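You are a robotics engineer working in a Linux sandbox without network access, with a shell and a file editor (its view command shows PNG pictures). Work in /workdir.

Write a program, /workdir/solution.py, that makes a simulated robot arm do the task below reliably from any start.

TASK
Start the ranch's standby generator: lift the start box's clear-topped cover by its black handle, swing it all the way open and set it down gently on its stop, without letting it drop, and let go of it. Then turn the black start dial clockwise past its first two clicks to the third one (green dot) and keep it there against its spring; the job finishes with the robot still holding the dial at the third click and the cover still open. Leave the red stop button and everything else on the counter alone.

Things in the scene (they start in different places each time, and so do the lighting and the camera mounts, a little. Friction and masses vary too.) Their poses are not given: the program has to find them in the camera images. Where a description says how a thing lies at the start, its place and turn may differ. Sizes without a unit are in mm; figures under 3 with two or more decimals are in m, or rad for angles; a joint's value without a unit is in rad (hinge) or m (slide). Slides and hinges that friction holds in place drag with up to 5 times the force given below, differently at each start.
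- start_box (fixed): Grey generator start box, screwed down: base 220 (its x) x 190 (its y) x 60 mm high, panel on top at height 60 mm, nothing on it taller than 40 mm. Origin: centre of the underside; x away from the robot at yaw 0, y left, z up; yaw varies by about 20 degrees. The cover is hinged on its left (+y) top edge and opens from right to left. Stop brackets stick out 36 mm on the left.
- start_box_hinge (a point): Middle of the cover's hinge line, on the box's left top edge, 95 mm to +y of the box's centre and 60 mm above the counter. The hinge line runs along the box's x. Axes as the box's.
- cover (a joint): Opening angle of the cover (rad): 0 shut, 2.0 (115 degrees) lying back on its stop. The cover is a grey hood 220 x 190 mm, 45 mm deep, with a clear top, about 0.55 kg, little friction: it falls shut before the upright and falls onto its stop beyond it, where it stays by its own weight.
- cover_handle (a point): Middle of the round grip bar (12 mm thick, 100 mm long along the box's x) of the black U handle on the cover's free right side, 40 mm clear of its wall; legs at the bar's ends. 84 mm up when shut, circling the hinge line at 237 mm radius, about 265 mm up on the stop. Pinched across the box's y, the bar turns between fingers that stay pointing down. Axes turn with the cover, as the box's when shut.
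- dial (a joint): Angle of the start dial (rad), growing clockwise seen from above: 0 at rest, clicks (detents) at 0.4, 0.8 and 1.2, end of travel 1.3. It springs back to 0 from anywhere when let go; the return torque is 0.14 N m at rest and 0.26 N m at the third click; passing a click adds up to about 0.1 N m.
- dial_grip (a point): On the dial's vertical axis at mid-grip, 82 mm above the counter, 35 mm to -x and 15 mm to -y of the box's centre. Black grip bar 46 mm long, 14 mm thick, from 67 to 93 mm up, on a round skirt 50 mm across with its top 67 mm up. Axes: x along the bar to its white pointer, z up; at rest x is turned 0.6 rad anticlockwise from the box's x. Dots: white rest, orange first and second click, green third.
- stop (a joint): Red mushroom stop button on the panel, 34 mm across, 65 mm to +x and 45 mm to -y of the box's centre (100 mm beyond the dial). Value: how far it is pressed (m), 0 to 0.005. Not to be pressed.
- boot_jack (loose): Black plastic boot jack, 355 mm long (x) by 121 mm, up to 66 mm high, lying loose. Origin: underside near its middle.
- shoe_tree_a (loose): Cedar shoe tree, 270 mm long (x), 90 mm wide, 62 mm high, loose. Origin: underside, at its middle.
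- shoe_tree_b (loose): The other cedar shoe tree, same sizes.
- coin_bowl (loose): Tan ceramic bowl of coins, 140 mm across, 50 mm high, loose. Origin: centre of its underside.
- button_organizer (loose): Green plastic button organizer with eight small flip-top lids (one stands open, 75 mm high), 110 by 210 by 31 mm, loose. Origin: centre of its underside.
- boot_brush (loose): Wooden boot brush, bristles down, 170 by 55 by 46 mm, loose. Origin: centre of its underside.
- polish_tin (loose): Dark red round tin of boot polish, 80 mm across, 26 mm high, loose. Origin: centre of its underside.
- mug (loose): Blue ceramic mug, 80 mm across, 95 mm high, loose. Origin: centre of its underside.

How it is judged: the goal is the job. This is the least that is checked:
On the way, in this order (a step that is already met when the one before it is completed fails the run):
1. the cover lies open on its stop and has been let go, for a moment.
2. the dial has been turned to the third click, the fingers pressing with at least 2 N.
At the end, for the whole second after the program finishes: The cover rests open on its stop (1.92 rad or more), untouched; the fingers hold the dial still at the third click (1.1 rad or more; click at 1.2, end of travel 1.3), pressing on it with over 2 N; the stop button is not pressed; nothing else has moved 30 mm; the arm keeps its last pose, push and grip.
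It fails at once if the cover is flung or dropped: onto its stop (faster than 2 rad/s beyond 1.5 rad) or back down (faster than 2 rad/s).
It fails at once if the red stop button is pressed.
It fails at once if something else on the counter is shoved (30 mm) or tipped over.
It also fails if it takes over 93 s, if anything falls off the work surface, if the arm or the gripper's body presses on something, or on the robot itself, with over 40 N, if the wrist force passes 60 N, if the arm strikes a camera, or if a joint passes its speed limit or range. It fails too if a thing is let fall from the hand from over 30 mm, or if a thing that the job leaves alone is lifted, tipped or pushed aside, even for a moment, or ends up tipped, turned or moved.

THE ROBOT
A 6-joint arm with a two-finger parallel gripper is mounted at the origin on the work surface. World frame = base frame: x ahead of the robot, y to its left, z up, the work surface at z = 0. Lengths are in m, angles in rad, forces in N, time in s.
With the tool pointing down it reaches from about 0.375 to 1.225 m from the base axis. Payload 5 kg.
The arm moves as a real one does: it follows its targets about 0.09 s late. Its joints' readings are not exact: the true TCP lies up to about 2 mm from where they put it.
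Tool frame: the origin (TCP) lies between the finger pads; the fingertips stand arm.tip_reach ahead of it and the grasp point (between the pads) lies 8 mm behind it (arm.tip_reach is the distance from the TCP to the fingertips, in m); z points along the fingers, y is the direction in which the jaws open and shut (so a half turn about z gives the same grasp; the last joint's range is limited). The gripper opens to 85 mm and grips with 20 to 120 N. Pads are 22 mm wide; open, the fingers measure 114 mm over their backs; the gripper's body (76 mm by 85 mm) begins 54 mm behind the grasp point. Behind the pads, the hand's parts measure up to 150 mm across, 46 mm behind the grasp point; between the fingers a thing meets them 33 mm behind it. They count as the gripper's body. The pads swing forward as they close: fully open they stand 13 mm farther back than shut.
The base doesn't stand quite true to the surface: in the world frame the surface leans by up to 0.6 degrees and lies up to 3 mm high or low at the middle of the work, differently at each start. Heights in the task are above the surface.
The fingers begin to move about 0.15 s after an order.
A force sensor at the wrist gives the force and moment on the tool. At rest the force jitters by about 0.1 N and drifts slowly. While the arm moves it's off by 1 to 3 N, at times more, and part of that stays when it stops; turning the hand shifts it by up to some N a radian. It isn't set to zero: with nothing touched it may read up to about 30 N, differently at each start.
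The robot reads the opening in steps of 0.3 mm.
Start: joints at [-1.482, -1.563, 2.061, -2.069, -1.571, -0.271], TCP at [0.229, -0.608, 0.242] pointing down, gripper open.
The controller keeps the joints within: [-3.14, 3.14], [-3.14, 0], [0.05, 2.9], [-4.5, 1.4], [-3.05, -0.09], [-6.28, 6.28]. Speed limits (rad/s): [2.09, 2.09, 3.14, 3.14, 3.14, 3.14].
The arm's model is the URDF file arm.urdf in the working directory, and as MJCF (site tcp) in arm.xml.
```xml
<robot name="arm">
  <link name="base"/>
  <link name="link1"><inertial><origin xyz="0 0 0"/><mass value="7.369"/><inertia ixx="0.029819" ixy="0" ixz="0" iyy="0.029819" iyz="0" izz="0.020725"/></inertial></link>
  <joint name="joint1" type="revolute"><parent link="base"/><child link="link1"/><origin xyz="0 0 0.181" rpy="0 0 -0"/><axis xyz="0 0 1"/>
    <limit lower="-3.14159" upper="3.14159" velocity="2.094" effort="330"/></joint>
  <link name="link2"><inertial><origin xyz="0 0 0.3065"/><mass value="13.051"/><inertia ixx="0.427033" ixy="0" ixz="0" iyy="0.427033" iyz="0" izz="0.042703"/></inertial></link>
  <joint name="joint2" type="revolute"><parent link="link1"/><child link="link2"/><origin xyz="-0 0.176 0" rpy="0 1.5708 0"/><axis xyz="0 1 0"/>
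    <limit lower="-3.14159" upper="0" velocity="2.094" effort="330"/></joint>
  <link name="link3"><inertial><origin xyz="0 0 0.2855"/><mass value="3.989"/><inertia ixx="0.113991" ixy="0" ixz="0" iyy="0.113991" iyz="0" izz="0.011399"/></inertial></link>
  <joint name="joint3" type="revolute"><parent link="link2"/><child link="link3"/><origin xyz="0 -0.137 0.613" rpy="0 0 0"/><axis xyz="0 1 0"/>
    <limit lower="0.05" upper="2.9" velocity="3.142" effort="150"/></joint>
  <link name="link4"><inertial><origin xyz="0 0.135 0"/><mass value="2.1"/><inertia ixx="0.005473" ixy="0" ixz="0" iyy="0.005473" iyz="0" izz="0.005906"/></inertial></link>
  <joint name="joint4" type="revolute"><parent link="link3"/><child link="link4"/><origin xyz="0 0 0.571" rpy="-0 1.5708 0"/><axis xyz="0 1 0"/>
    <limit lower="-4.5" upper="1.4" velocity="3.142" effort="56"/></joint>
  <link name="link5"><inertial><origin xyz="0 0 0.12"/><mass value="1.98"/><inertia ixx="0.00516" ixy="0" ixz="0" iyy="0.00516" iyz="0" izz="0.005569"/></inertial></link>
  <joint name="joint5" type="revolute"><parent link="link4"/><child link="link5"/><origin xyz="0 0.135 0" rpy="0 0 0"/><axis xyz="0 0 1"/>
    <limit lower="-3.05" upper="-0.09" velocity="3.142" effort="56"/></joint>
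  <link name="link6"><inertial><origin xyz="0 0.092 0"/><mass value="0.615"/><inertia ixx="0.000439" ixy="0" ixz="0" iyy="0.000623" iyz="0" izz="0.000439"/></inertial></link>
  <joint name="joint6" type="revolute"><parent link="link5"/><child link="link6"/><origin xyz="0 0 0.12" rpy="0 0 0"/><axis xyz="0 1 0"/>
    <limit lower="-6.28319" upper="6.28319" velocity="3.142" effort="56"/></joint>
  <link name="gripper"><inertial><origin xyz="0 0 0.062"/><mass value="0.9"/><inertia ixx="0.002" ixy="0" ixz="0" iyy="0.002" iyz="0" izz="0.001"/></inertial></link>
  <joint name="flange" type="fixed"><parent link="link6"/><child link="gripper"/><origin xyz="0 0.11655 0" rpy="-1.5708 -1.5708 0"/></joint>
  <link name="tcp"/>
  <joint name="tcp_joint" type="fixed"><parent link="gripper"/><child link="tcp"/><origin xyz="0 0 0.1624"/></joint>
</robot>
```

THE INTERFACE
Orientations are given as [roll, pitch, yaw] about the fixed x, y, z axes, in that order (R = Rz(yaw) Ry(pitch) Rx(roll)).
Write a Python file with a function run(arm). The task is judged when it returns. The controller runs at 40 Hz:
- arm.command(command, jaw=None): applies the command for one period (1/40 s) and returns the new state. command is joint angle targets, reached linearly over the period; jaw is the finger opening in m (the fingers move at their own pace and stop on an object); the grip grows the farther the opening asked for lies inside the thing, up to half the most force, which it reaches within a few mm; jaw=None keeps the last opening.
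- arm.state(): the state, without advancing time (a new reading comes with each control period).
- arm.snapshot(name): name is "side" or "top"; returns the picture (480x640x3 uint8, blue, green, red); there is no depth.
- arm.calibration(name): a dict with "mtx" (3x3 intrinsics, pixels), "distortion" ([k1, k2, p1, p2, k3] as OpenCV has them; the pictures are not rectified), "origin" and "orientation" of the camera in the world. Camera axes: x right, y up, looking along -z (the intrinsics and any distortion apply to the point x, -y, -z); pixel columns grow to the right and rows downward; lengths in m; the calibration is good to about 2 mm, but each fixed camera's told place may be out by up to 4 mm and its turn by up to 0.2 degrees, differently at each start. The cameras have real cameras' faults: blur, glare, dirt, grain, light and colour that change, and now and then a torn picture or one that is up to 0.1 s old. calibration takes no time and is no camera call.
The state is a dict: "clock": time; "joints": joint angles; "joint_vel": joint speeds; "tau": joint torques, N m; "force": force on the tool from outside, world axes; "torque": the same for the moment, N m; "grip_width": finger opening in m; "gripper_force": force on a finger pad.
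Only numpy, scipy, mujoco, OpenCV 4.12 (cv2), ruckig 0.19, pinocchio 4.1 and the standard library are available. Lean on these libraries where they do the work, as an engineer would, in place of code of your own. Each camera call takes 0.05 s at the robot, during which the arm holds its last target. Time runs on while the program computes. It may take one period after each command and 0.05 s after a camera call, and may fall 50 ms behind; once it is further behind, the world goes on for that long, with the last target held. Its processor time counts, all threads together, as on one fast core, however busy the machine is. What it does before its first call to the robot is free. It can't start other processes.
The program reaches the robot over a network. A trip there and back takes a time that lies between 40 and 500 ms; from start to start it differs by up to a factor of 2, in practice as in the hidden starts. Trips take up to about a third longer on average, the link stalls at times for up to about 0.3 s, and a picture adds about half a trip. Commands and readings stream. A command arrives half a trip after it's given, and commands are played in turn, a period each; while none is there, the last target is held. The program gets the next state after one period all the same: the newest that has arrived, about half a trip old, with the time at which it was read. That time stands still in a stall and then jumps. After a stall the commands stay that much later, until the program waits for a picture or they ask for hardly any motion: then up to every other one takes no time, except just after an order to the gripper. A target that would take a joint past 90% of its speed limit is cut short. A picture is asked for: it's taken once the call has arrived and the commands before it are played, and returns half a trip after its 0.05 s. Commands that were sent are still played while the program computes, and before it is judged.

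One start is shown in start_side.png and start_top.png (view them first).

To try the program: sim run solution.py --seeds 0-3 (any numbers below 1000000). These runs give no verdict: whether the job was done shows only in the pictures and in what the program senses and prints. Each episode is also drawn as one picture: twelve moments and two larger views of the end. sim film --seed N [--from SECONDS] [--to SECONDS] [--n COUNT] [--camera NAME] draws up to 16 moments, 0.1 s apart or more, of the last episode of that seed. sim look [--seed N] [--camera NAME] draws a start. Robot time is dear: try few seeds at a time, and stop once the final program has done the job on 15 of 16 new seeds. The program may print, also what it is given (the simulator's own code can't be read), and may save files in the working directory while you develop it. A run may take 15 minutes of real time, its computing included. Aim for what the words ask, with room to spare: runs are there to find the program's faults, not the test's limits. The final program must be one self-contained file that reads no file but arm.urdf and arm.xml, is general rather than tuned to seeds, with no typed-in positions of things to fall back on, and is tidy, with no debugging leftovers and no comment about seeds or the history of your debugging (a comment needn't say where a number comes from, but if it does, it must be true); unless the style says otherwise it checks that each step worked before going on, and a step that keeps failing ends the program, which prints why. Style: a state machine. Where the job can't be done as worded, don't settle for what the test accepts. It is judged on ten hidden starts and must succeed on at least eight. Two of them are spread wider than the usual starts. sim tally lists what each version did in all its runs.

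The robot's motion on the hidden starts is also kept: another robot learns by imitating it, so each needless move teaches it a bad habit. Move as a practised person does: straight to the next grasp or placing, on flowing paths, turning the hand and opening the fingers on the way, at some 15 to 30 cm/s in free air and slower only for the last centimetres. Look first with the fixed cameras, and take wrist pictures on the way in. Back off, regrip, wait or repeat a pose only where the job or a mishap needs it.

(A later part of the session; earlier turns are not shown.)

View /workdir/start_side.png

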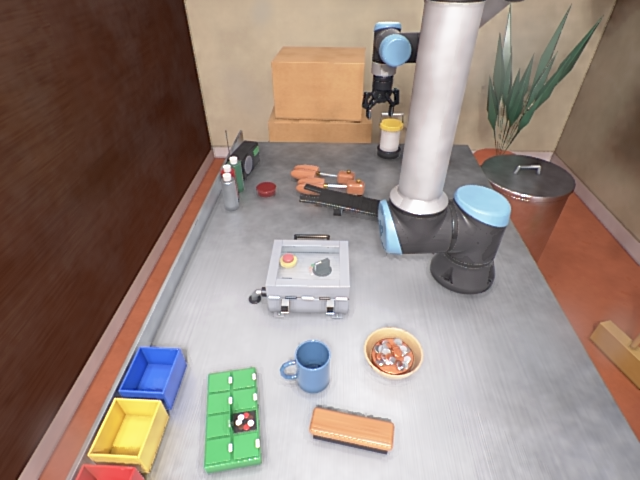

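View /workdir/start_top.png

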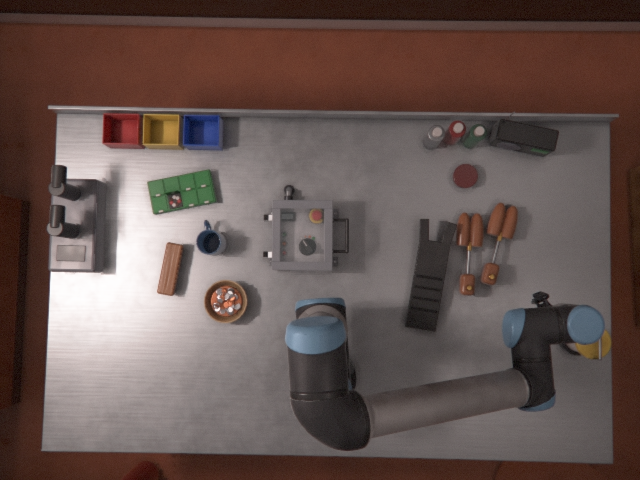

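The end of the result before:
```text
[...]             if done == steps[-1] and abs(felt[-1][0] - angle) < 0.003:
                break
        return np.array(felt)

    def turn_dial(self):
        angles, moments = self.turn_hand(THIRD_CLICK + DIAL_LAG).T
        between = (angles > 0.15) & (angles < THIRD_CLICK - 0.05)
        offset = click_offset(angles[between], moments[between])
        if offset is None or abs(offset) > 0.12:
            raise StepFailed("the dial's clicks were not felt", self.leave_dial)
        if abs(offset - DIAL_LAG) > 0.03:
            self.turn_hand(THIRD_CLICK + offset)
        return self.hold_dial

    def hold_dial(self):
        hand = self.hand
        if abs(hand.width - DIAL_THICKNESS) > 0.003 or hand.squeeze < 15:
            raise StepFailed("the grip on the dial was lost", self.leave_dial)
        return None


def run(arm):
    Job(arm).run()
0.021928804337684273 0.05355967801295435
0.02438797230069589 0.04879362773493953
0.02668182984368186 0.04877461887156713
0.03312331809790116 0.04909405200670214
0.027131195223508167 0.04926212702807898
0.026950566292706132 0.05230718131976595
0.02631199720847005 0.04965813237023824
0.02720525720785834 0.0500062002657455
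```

```bash
cd /workdir; cat solution.py dev_tail.py > dev.py
cat solution.py - dev_tail.py > dev_fault.py <<'E'
_fb,_co,_n=find_box,click_offset,Counter()
def find_box(t,s):
    p=_fb(t,s);_n['b']+=1
    return p+np.r_[-.045*heading(p[2]+np.pi/2)[:2],0] if _n['b']==1 else p
def click_offset(a,m):
    _n['c']+=1
    return None if _n['c']==1 else _co(a,m)
E
sim run dev_fault.py --seeds 107 | grep -v drawn;  sim run dev.py --seeds 5,131,136,138 | grep -v drawn; python3 summ.py 4
```

```text
seed 107: ran (48.17 s, 0.12 s of it while the program computed)
  peaks (forces smoothed over 0.04 s; joint_speed as a share of its limit): {'wrist_N': 20.82, 'joint_speed': 0.37}
  printed:
    grip_handle: the handle is not between the fingers
    turn_dial: the dial's clicks were not felt
    The cover is open and the dial is held at the third click.
    log 1799218293333003
1 run
seed 5: ran (23.02 s, 0.07 s of it while the program computed)
  peaks (forces smoothed over 0.04 s; joint_speed as a share of its limit): {'wrist_N': 13.42, 'joint_speed': 0.36}
  printed:
    The cover is open and the dial is held at the third click.
    log 1799218421843245
seed 131: ran (22.71 s, 0.11 s of it while the program computed)
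  peaks (forces smoothed over 0.04 s; joint_speed as a share of its limit): {'wrist_N': 18.58, 'joint_speed': 0.35}
  printed:
    The cover is open and the dial is held at the third click.
    log 1799218422737183
seed 136: ran (22.9 s, 0.08 s of it while the program computed)
  peaks (forces smoothed over 0.04 s; joint_speed as a share of its limit): {'wrist_N': 14.55, 'joint_speed': 0.35}
  printed:
    The cover is open and the dial is held at the third click.
    log 1799218423026410
seed 138: ran (23.52 s, 0.07 s of it while the program computed)
  peaks (forces smoothed over 0.04 s; joint_speed as a share of its limit): {'wrist_N': 16.0, 'joint_speed': 0.34}
  printed:
    The cover is open and the dial is held at the third click.
    log 1799218423026669
4 run
843245 0.516 0.129 0.01 err [0. 0.] top [0. 0.] side [0.  0.3] m 0.57 0.34 F [ 4.2  3.4 15.   3.5  3.6  5.   7.1] 
     dyaw t -0.005 s 0.006 click 0.026 end 1.217 Tz -0.30 gf 19/33 land 1.980 w 24 dc [-0.1  0.2  2.4] Fend [ 0.2 -0.6  0.4] t 21.5
737183 0.496 -0.025 -0.61 err [-4.4 -3.3] top [-5.8 -0.2] side [-5.  -0.5] m 0.64 0.56 F [ 3.3 19.5 12.   3.4  4.5 16.7  5.7] 
     dyaw t -0.001 s -0.001 click 0.031 end 1.217 Tz 0.76 gf 19/32 land 1.990 w 25 dc [ 1.  -0.  -0.2] Fend [-0.6 -1.5  0.4] t 21.2
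026410 0.540 -0.161 0.15 err [0.4 4.7] top [3.1 4.7] side [-2.5  4.7] m 0.57 0.53 F [ 4.  15.3 13.7  3.1  3.1  5.1  7.9] 
     dyaw t -0.001 s 0.001 click 0.022 end 1.218 Tz -0.48 gf 19/32 land 1.985 w 25 dc [-0.3  0.1  1. ] Fend [-1.7 -4.1 -0.5] t 21.3
026669 0.633 0.086 0.41 err [ 0.2 -1.4] top [ 0.6 -2. ] side [ 0.9 -0.1] m 0.58 0.48 F [ 4.2 17.  10.   2.4  4.1 10.7 10.2] 
     dyaw t 0.001 s -0.001 click 0.033 end 1.218 Tz 0.19 gf 19/31 land 1.992 w 26 dc [ 1.  -0.   0.3] Fend [ 0.9 -2.   0.1] t 22.0
```

```bash
cd /workdir; sim run solution.py --seeds 2000-2007 | grep -v "printed:"
```

```text
seed 2000: ran (23.63 s, 0.09 s of it while the program computed)
  peaks (forces smoothed over 0.04 s; joint_speed as a share of its limit): {'wrist_N': 24.74, 'joint_speed': 0.37}
    The cover is open and the dial is held at the third click.
seed 2001: ran (23.03 s, 0.08 s of it while the program computed)
  peaks (forces smoothed over 0.04 s; joint_speed as a share of its limit): {'wrist_N': 10.87, 'joint_speed': 0.32}
    The cover is open and the dial is held at the third click.
seed 2002: ran (22.96 s, 0.08 s of it while the program computed)
  peaks (forces smoothed over 0.04 s; joint_speed as a share of its limit): {'wrist_N': 17.58, 'joint_speed': 0.37}
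    The cover is open and the dial is held at the third click.
seed 2003: ran (22.77 s, 0.08 s of it while the program computed)
  peaks (forces smoothed over 0.04 s; joint_speed as a share of its limit): {'wrist_N': 16.18, 'joint_speed': 0.38}
    The cover is open and the dial is held at the third click.
seed 2004: ran (23.84 s, 0.07 s of it while the program computed)
  peaks (forces smoothed over 0.04 s; joint_speed as a share of its limit): {'wrist_N': 23.87, 'joint_speed': 0.33}
    The cover is open and the dial is held at the third click.
seed 2005: ran (23.4 s, 0.1 s of it while the program computed)
  peaks (forces smoothed over 0.04 s; joint_speed as a share of its limit): {'wrist_N': 16.25, 'joint_speed': 0.38}
    The cover is open and the dial is held at the third click.
seed 2006: ran (23.76 s, 0.07 s of it while the program computed)
  peaks (forces smoothed over 0.04 s; joint_speed as a share of its limit): {'wrist_N': 14.48, 'joint_speed': 0.33}
    The cover is open and the dial is held at the third click.
seed 2007: ran (22.49 s, 0.08 s of it while the program computed)
  peaks (forces smoothed over 0.04 s; joint_speed as a share of its limit): {'wrist_N': 13.31, 'joint_speed': 0.37}
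    The cover is open and the dial is held at the third click.
seed 2000 drawn, picture: /workdir/pics/film_31_2000.png
seed 2001 drawn, picture: /workdir/pics/film_31_2001.png
seed 2002 drawn, picture: /workdir/pics/film_31_2002.png
seed 2003 drawn, picture: /workdir/pics/film_31_2003.png
seed 2004 drawn, picture: /workdir/pics/film_31_2004.png
seed 2005 drawn, picture: /workdir/pics/film_31_2005.png
seed 2006 drawn, picture: /workdir/pics/film_31_2006.png
seed 2007 drawn, picture: /workdir/pics/film_31_2007.png
8 run
```

```bash
cd /workdir; sim run solution.py --seeds 2008-2015 | grep -v "printed:\|drawn"; python3 -c "
import cv2,glob,numpy as np
I=[cv2.imread(glob.glob('pics/film_*_%d.png'%s)[0])[675:] for s in range(2000,2016)]
I=[np.hstack([i[90:340,110:500],i[150:400,700:1000]]) for i in I]
for k in(0,1):cv2.imwrite('/tmp/end%d.png'%k,cv2.resize(np.vstack([np.hstack(I[8*k+j:8*k+j+2]) for j in range(0,8,2)]),None,fx=1.4,fy=1.4))
"; sim film --seed 2000 --from 10.5 --to 15 --n 12; sim tally solution.py
```

View /tmp/end0.png

View /tmp/end1.png

```text
seed 2008: ran (23.42 s, 0.08 s of it while the program computed)
  peaks (forces smoothed over 0.04 s; joint_speed as a share of its limit): {'wrist_N': 19.54, 'joint_speed': 0.38}
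    The cover is open and the dial is held at the third click.
seed 2009: ran (24.22 s, 0.09 s of it while the program computed)
  peaks (forces smoothed over 0.04 s; joint_speed as a share of its limit): {'wrist_N': 20.07, 'joint_speed': 0.34}
    The cover is open and the dial is held at the third click.
seed 2010: ran (23.21 s, 0.09 s of it while the program computed)
  peaks (forces smoothed over 0.04 s; joint_speed as a share of its limit): {'wrist_N': 16.33, 'joint_speed': 0.37}
    The cover is open and the dial is held at the third click.
seed 2011: ran (23.14 s, 0.09 s of it while the program computed)
  peaks (forces smoothed over 0.04 s; joint_speed as a share of its limit): {'wrist_N': 15.25, 'joint_speed': 0.33}
    The cover is open and the dial is held at the third click.
seed 2012: ran (23.04 s, 0.07 s of it while the program computed)
  peaks (forces smoothed over 0.04 s; joint_speed as a share of its limit): {'wrist_N': 17.51, 'joint_speed': 0.4}
    The cover is open and the dial is held at the third click.
seed 2013: ran (22.17 s, 0.11 s of it while the program computed)
  peaks (forces smoothed over 0.04 s; joint_speed as a share of its limit): {'wrist_N': 15.41, 'joint_speed': 0.37}
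    The cover is open and the dial is held at the third click.
seed 2014: ran (22.66 s, 0.06 s of it while the program computed)
  peaks (forces smoothed over 0.04 s; joint_speed as a share of its limit): {'wrist_N': 14.11, 'joint_speed': 0.34}
    The cover is open and the dial is held at the third click.
seed 2015: ran (24.35 s, 0.05 s of it while the program computed)
  peaks (forces smoothed over 0.04 s; joint_speed as a share of its limit): {'wrist_N': 14.16, 'joint_speed': 0.36}
    The cover is open and the dial is held at the third click.
8 run
picture: /workdir/pics/part_1_2000.png
version 1, grab.py: 6 runs, on seeds 0-5; peak wrist force 0 N, highest fall 0 mm, largest shift of a thing to be left alone 0 mm
version 2, exp1.py: 1 runs, on seeds 0; peak wrist force 60 N, highest fall 0 mm, largest shift of a thing to be left alone 0 mm
version 3, dev.py: 1 runs, on seeds 0; peak wrist force 60 N, highest fall 0 mm, largest shift of a thing to be left alone 0 mm
version 4, dev.py: 1 runs, on seeds 0; peak wrist force 34 N, highest fall 0 mm, largest shift of a thing to be left alone 0 mm
version 5, dev.py: 1 runs, on seeds 0; peak wrist force 26 N, highest fall 0 mm, largest shift of a thing to be left alone 0 mm
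version 6, dev.py: 4 runs, on seeds 122,130,132,139; peak wrist force 60 N, highest fall 0 mm, largest shift of a thing to be left alone 26 mm
version 7, dev.py: 4 runs, on seeds 3,5,122,127; peak wrist force 34 N, highest fall 0 mm, largest shift of a thing to be left alone 0 mm
version 8, dev_fault.py: 1 runs, on seeds 107; peak wrist force 21 N, highest fall 0 mm, largest shift of a thing to be left alone 0 mm
version 9, dev.py: 4 runs, on seeds 5,131,136,138; peak wrist force 19 N, highest fall 0 mm, largest shift of a thing to be left alone 0 mm
version 10, solution.py as it stands: 16 runs, on seeds 2000-2015; peak wrist force 25 N, highest fall 0 mm, largest shift of a thing to be left alone 0 mm
```

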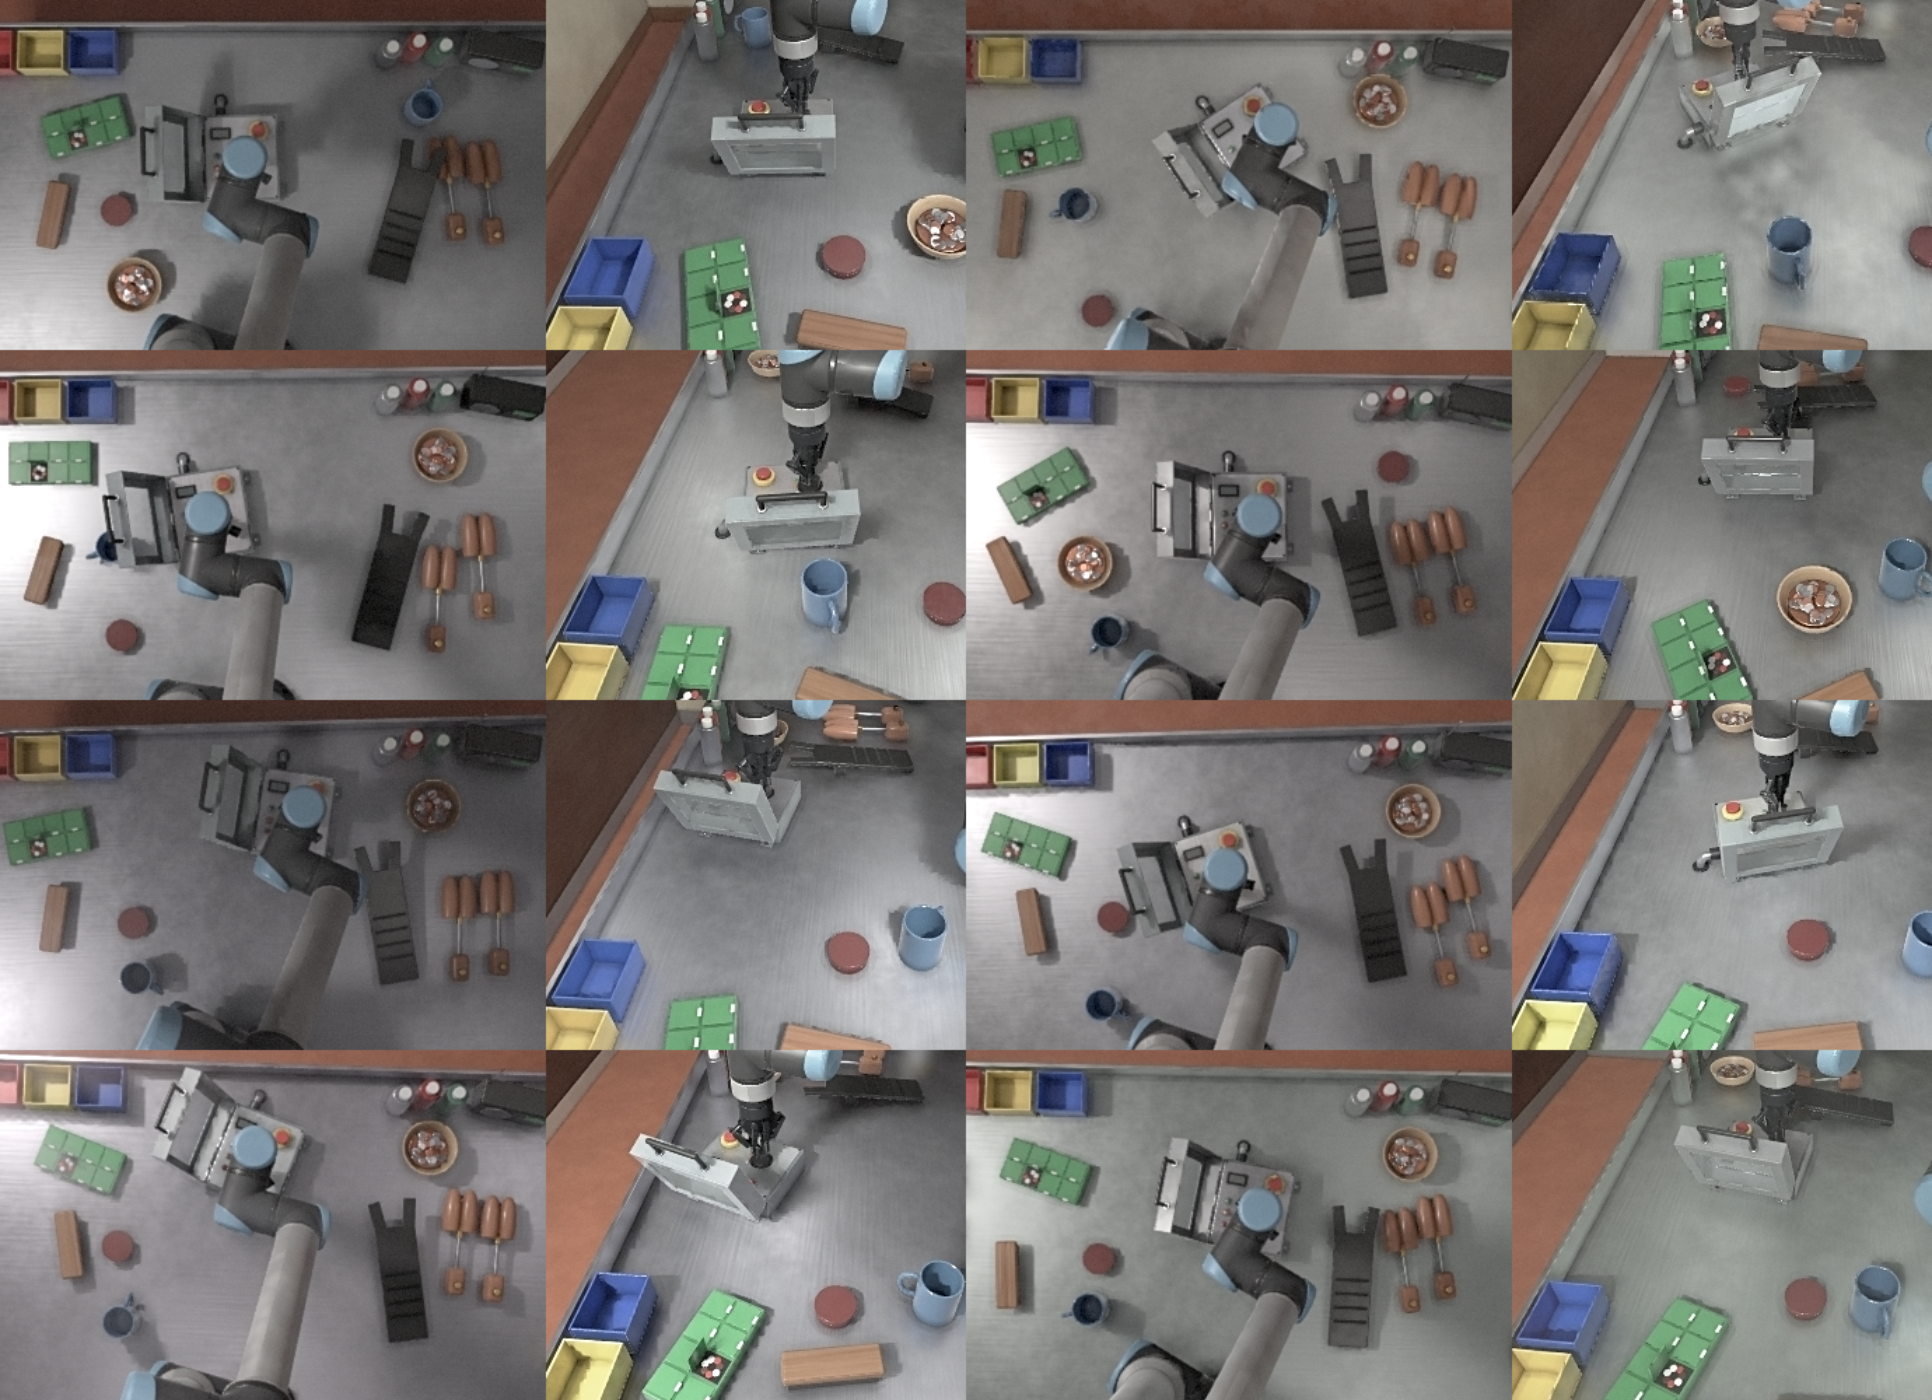

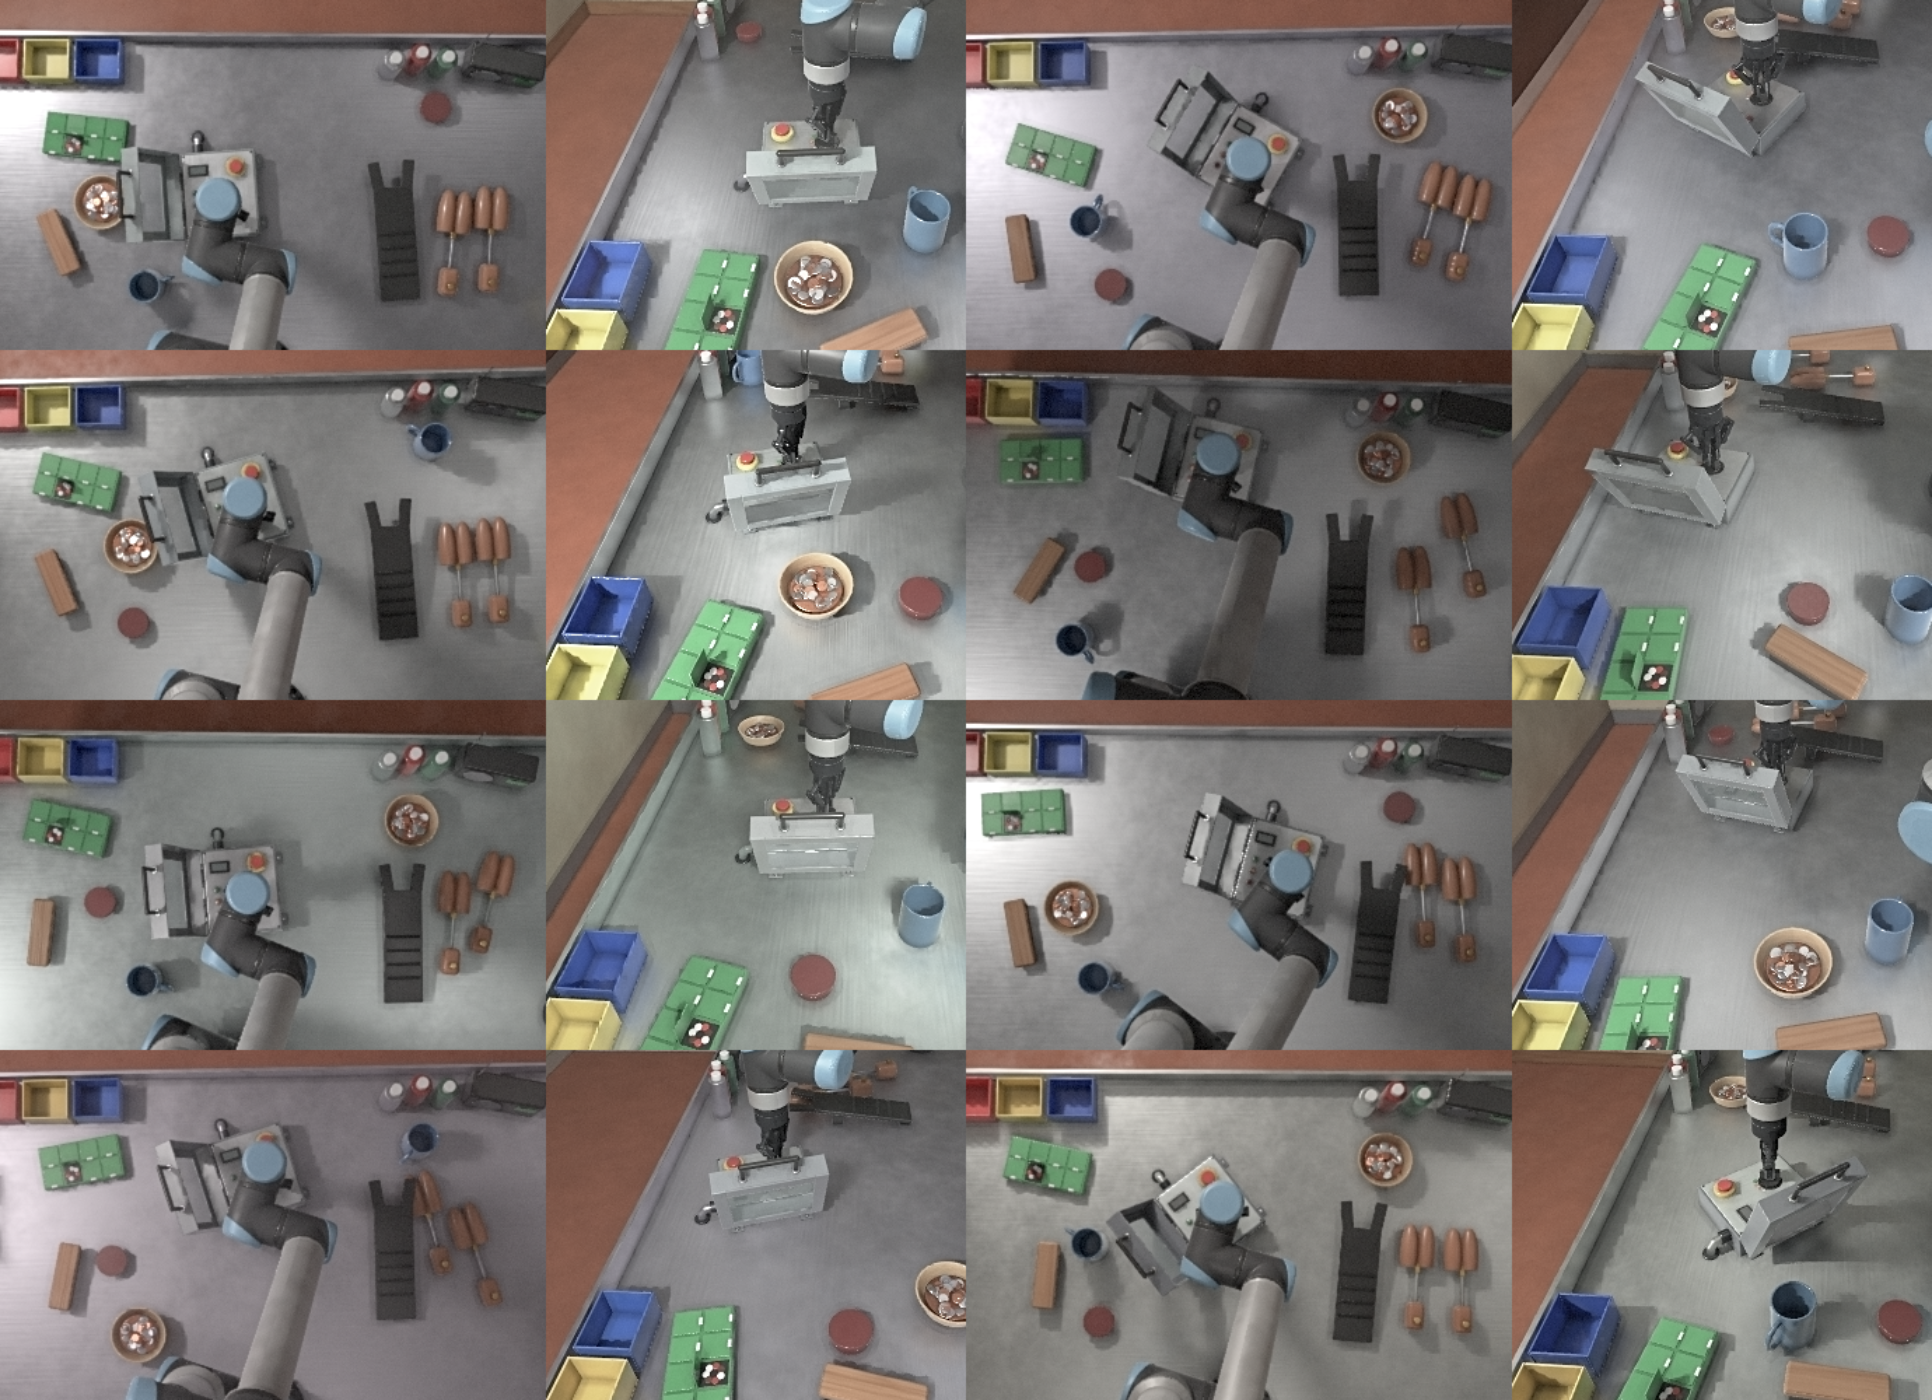

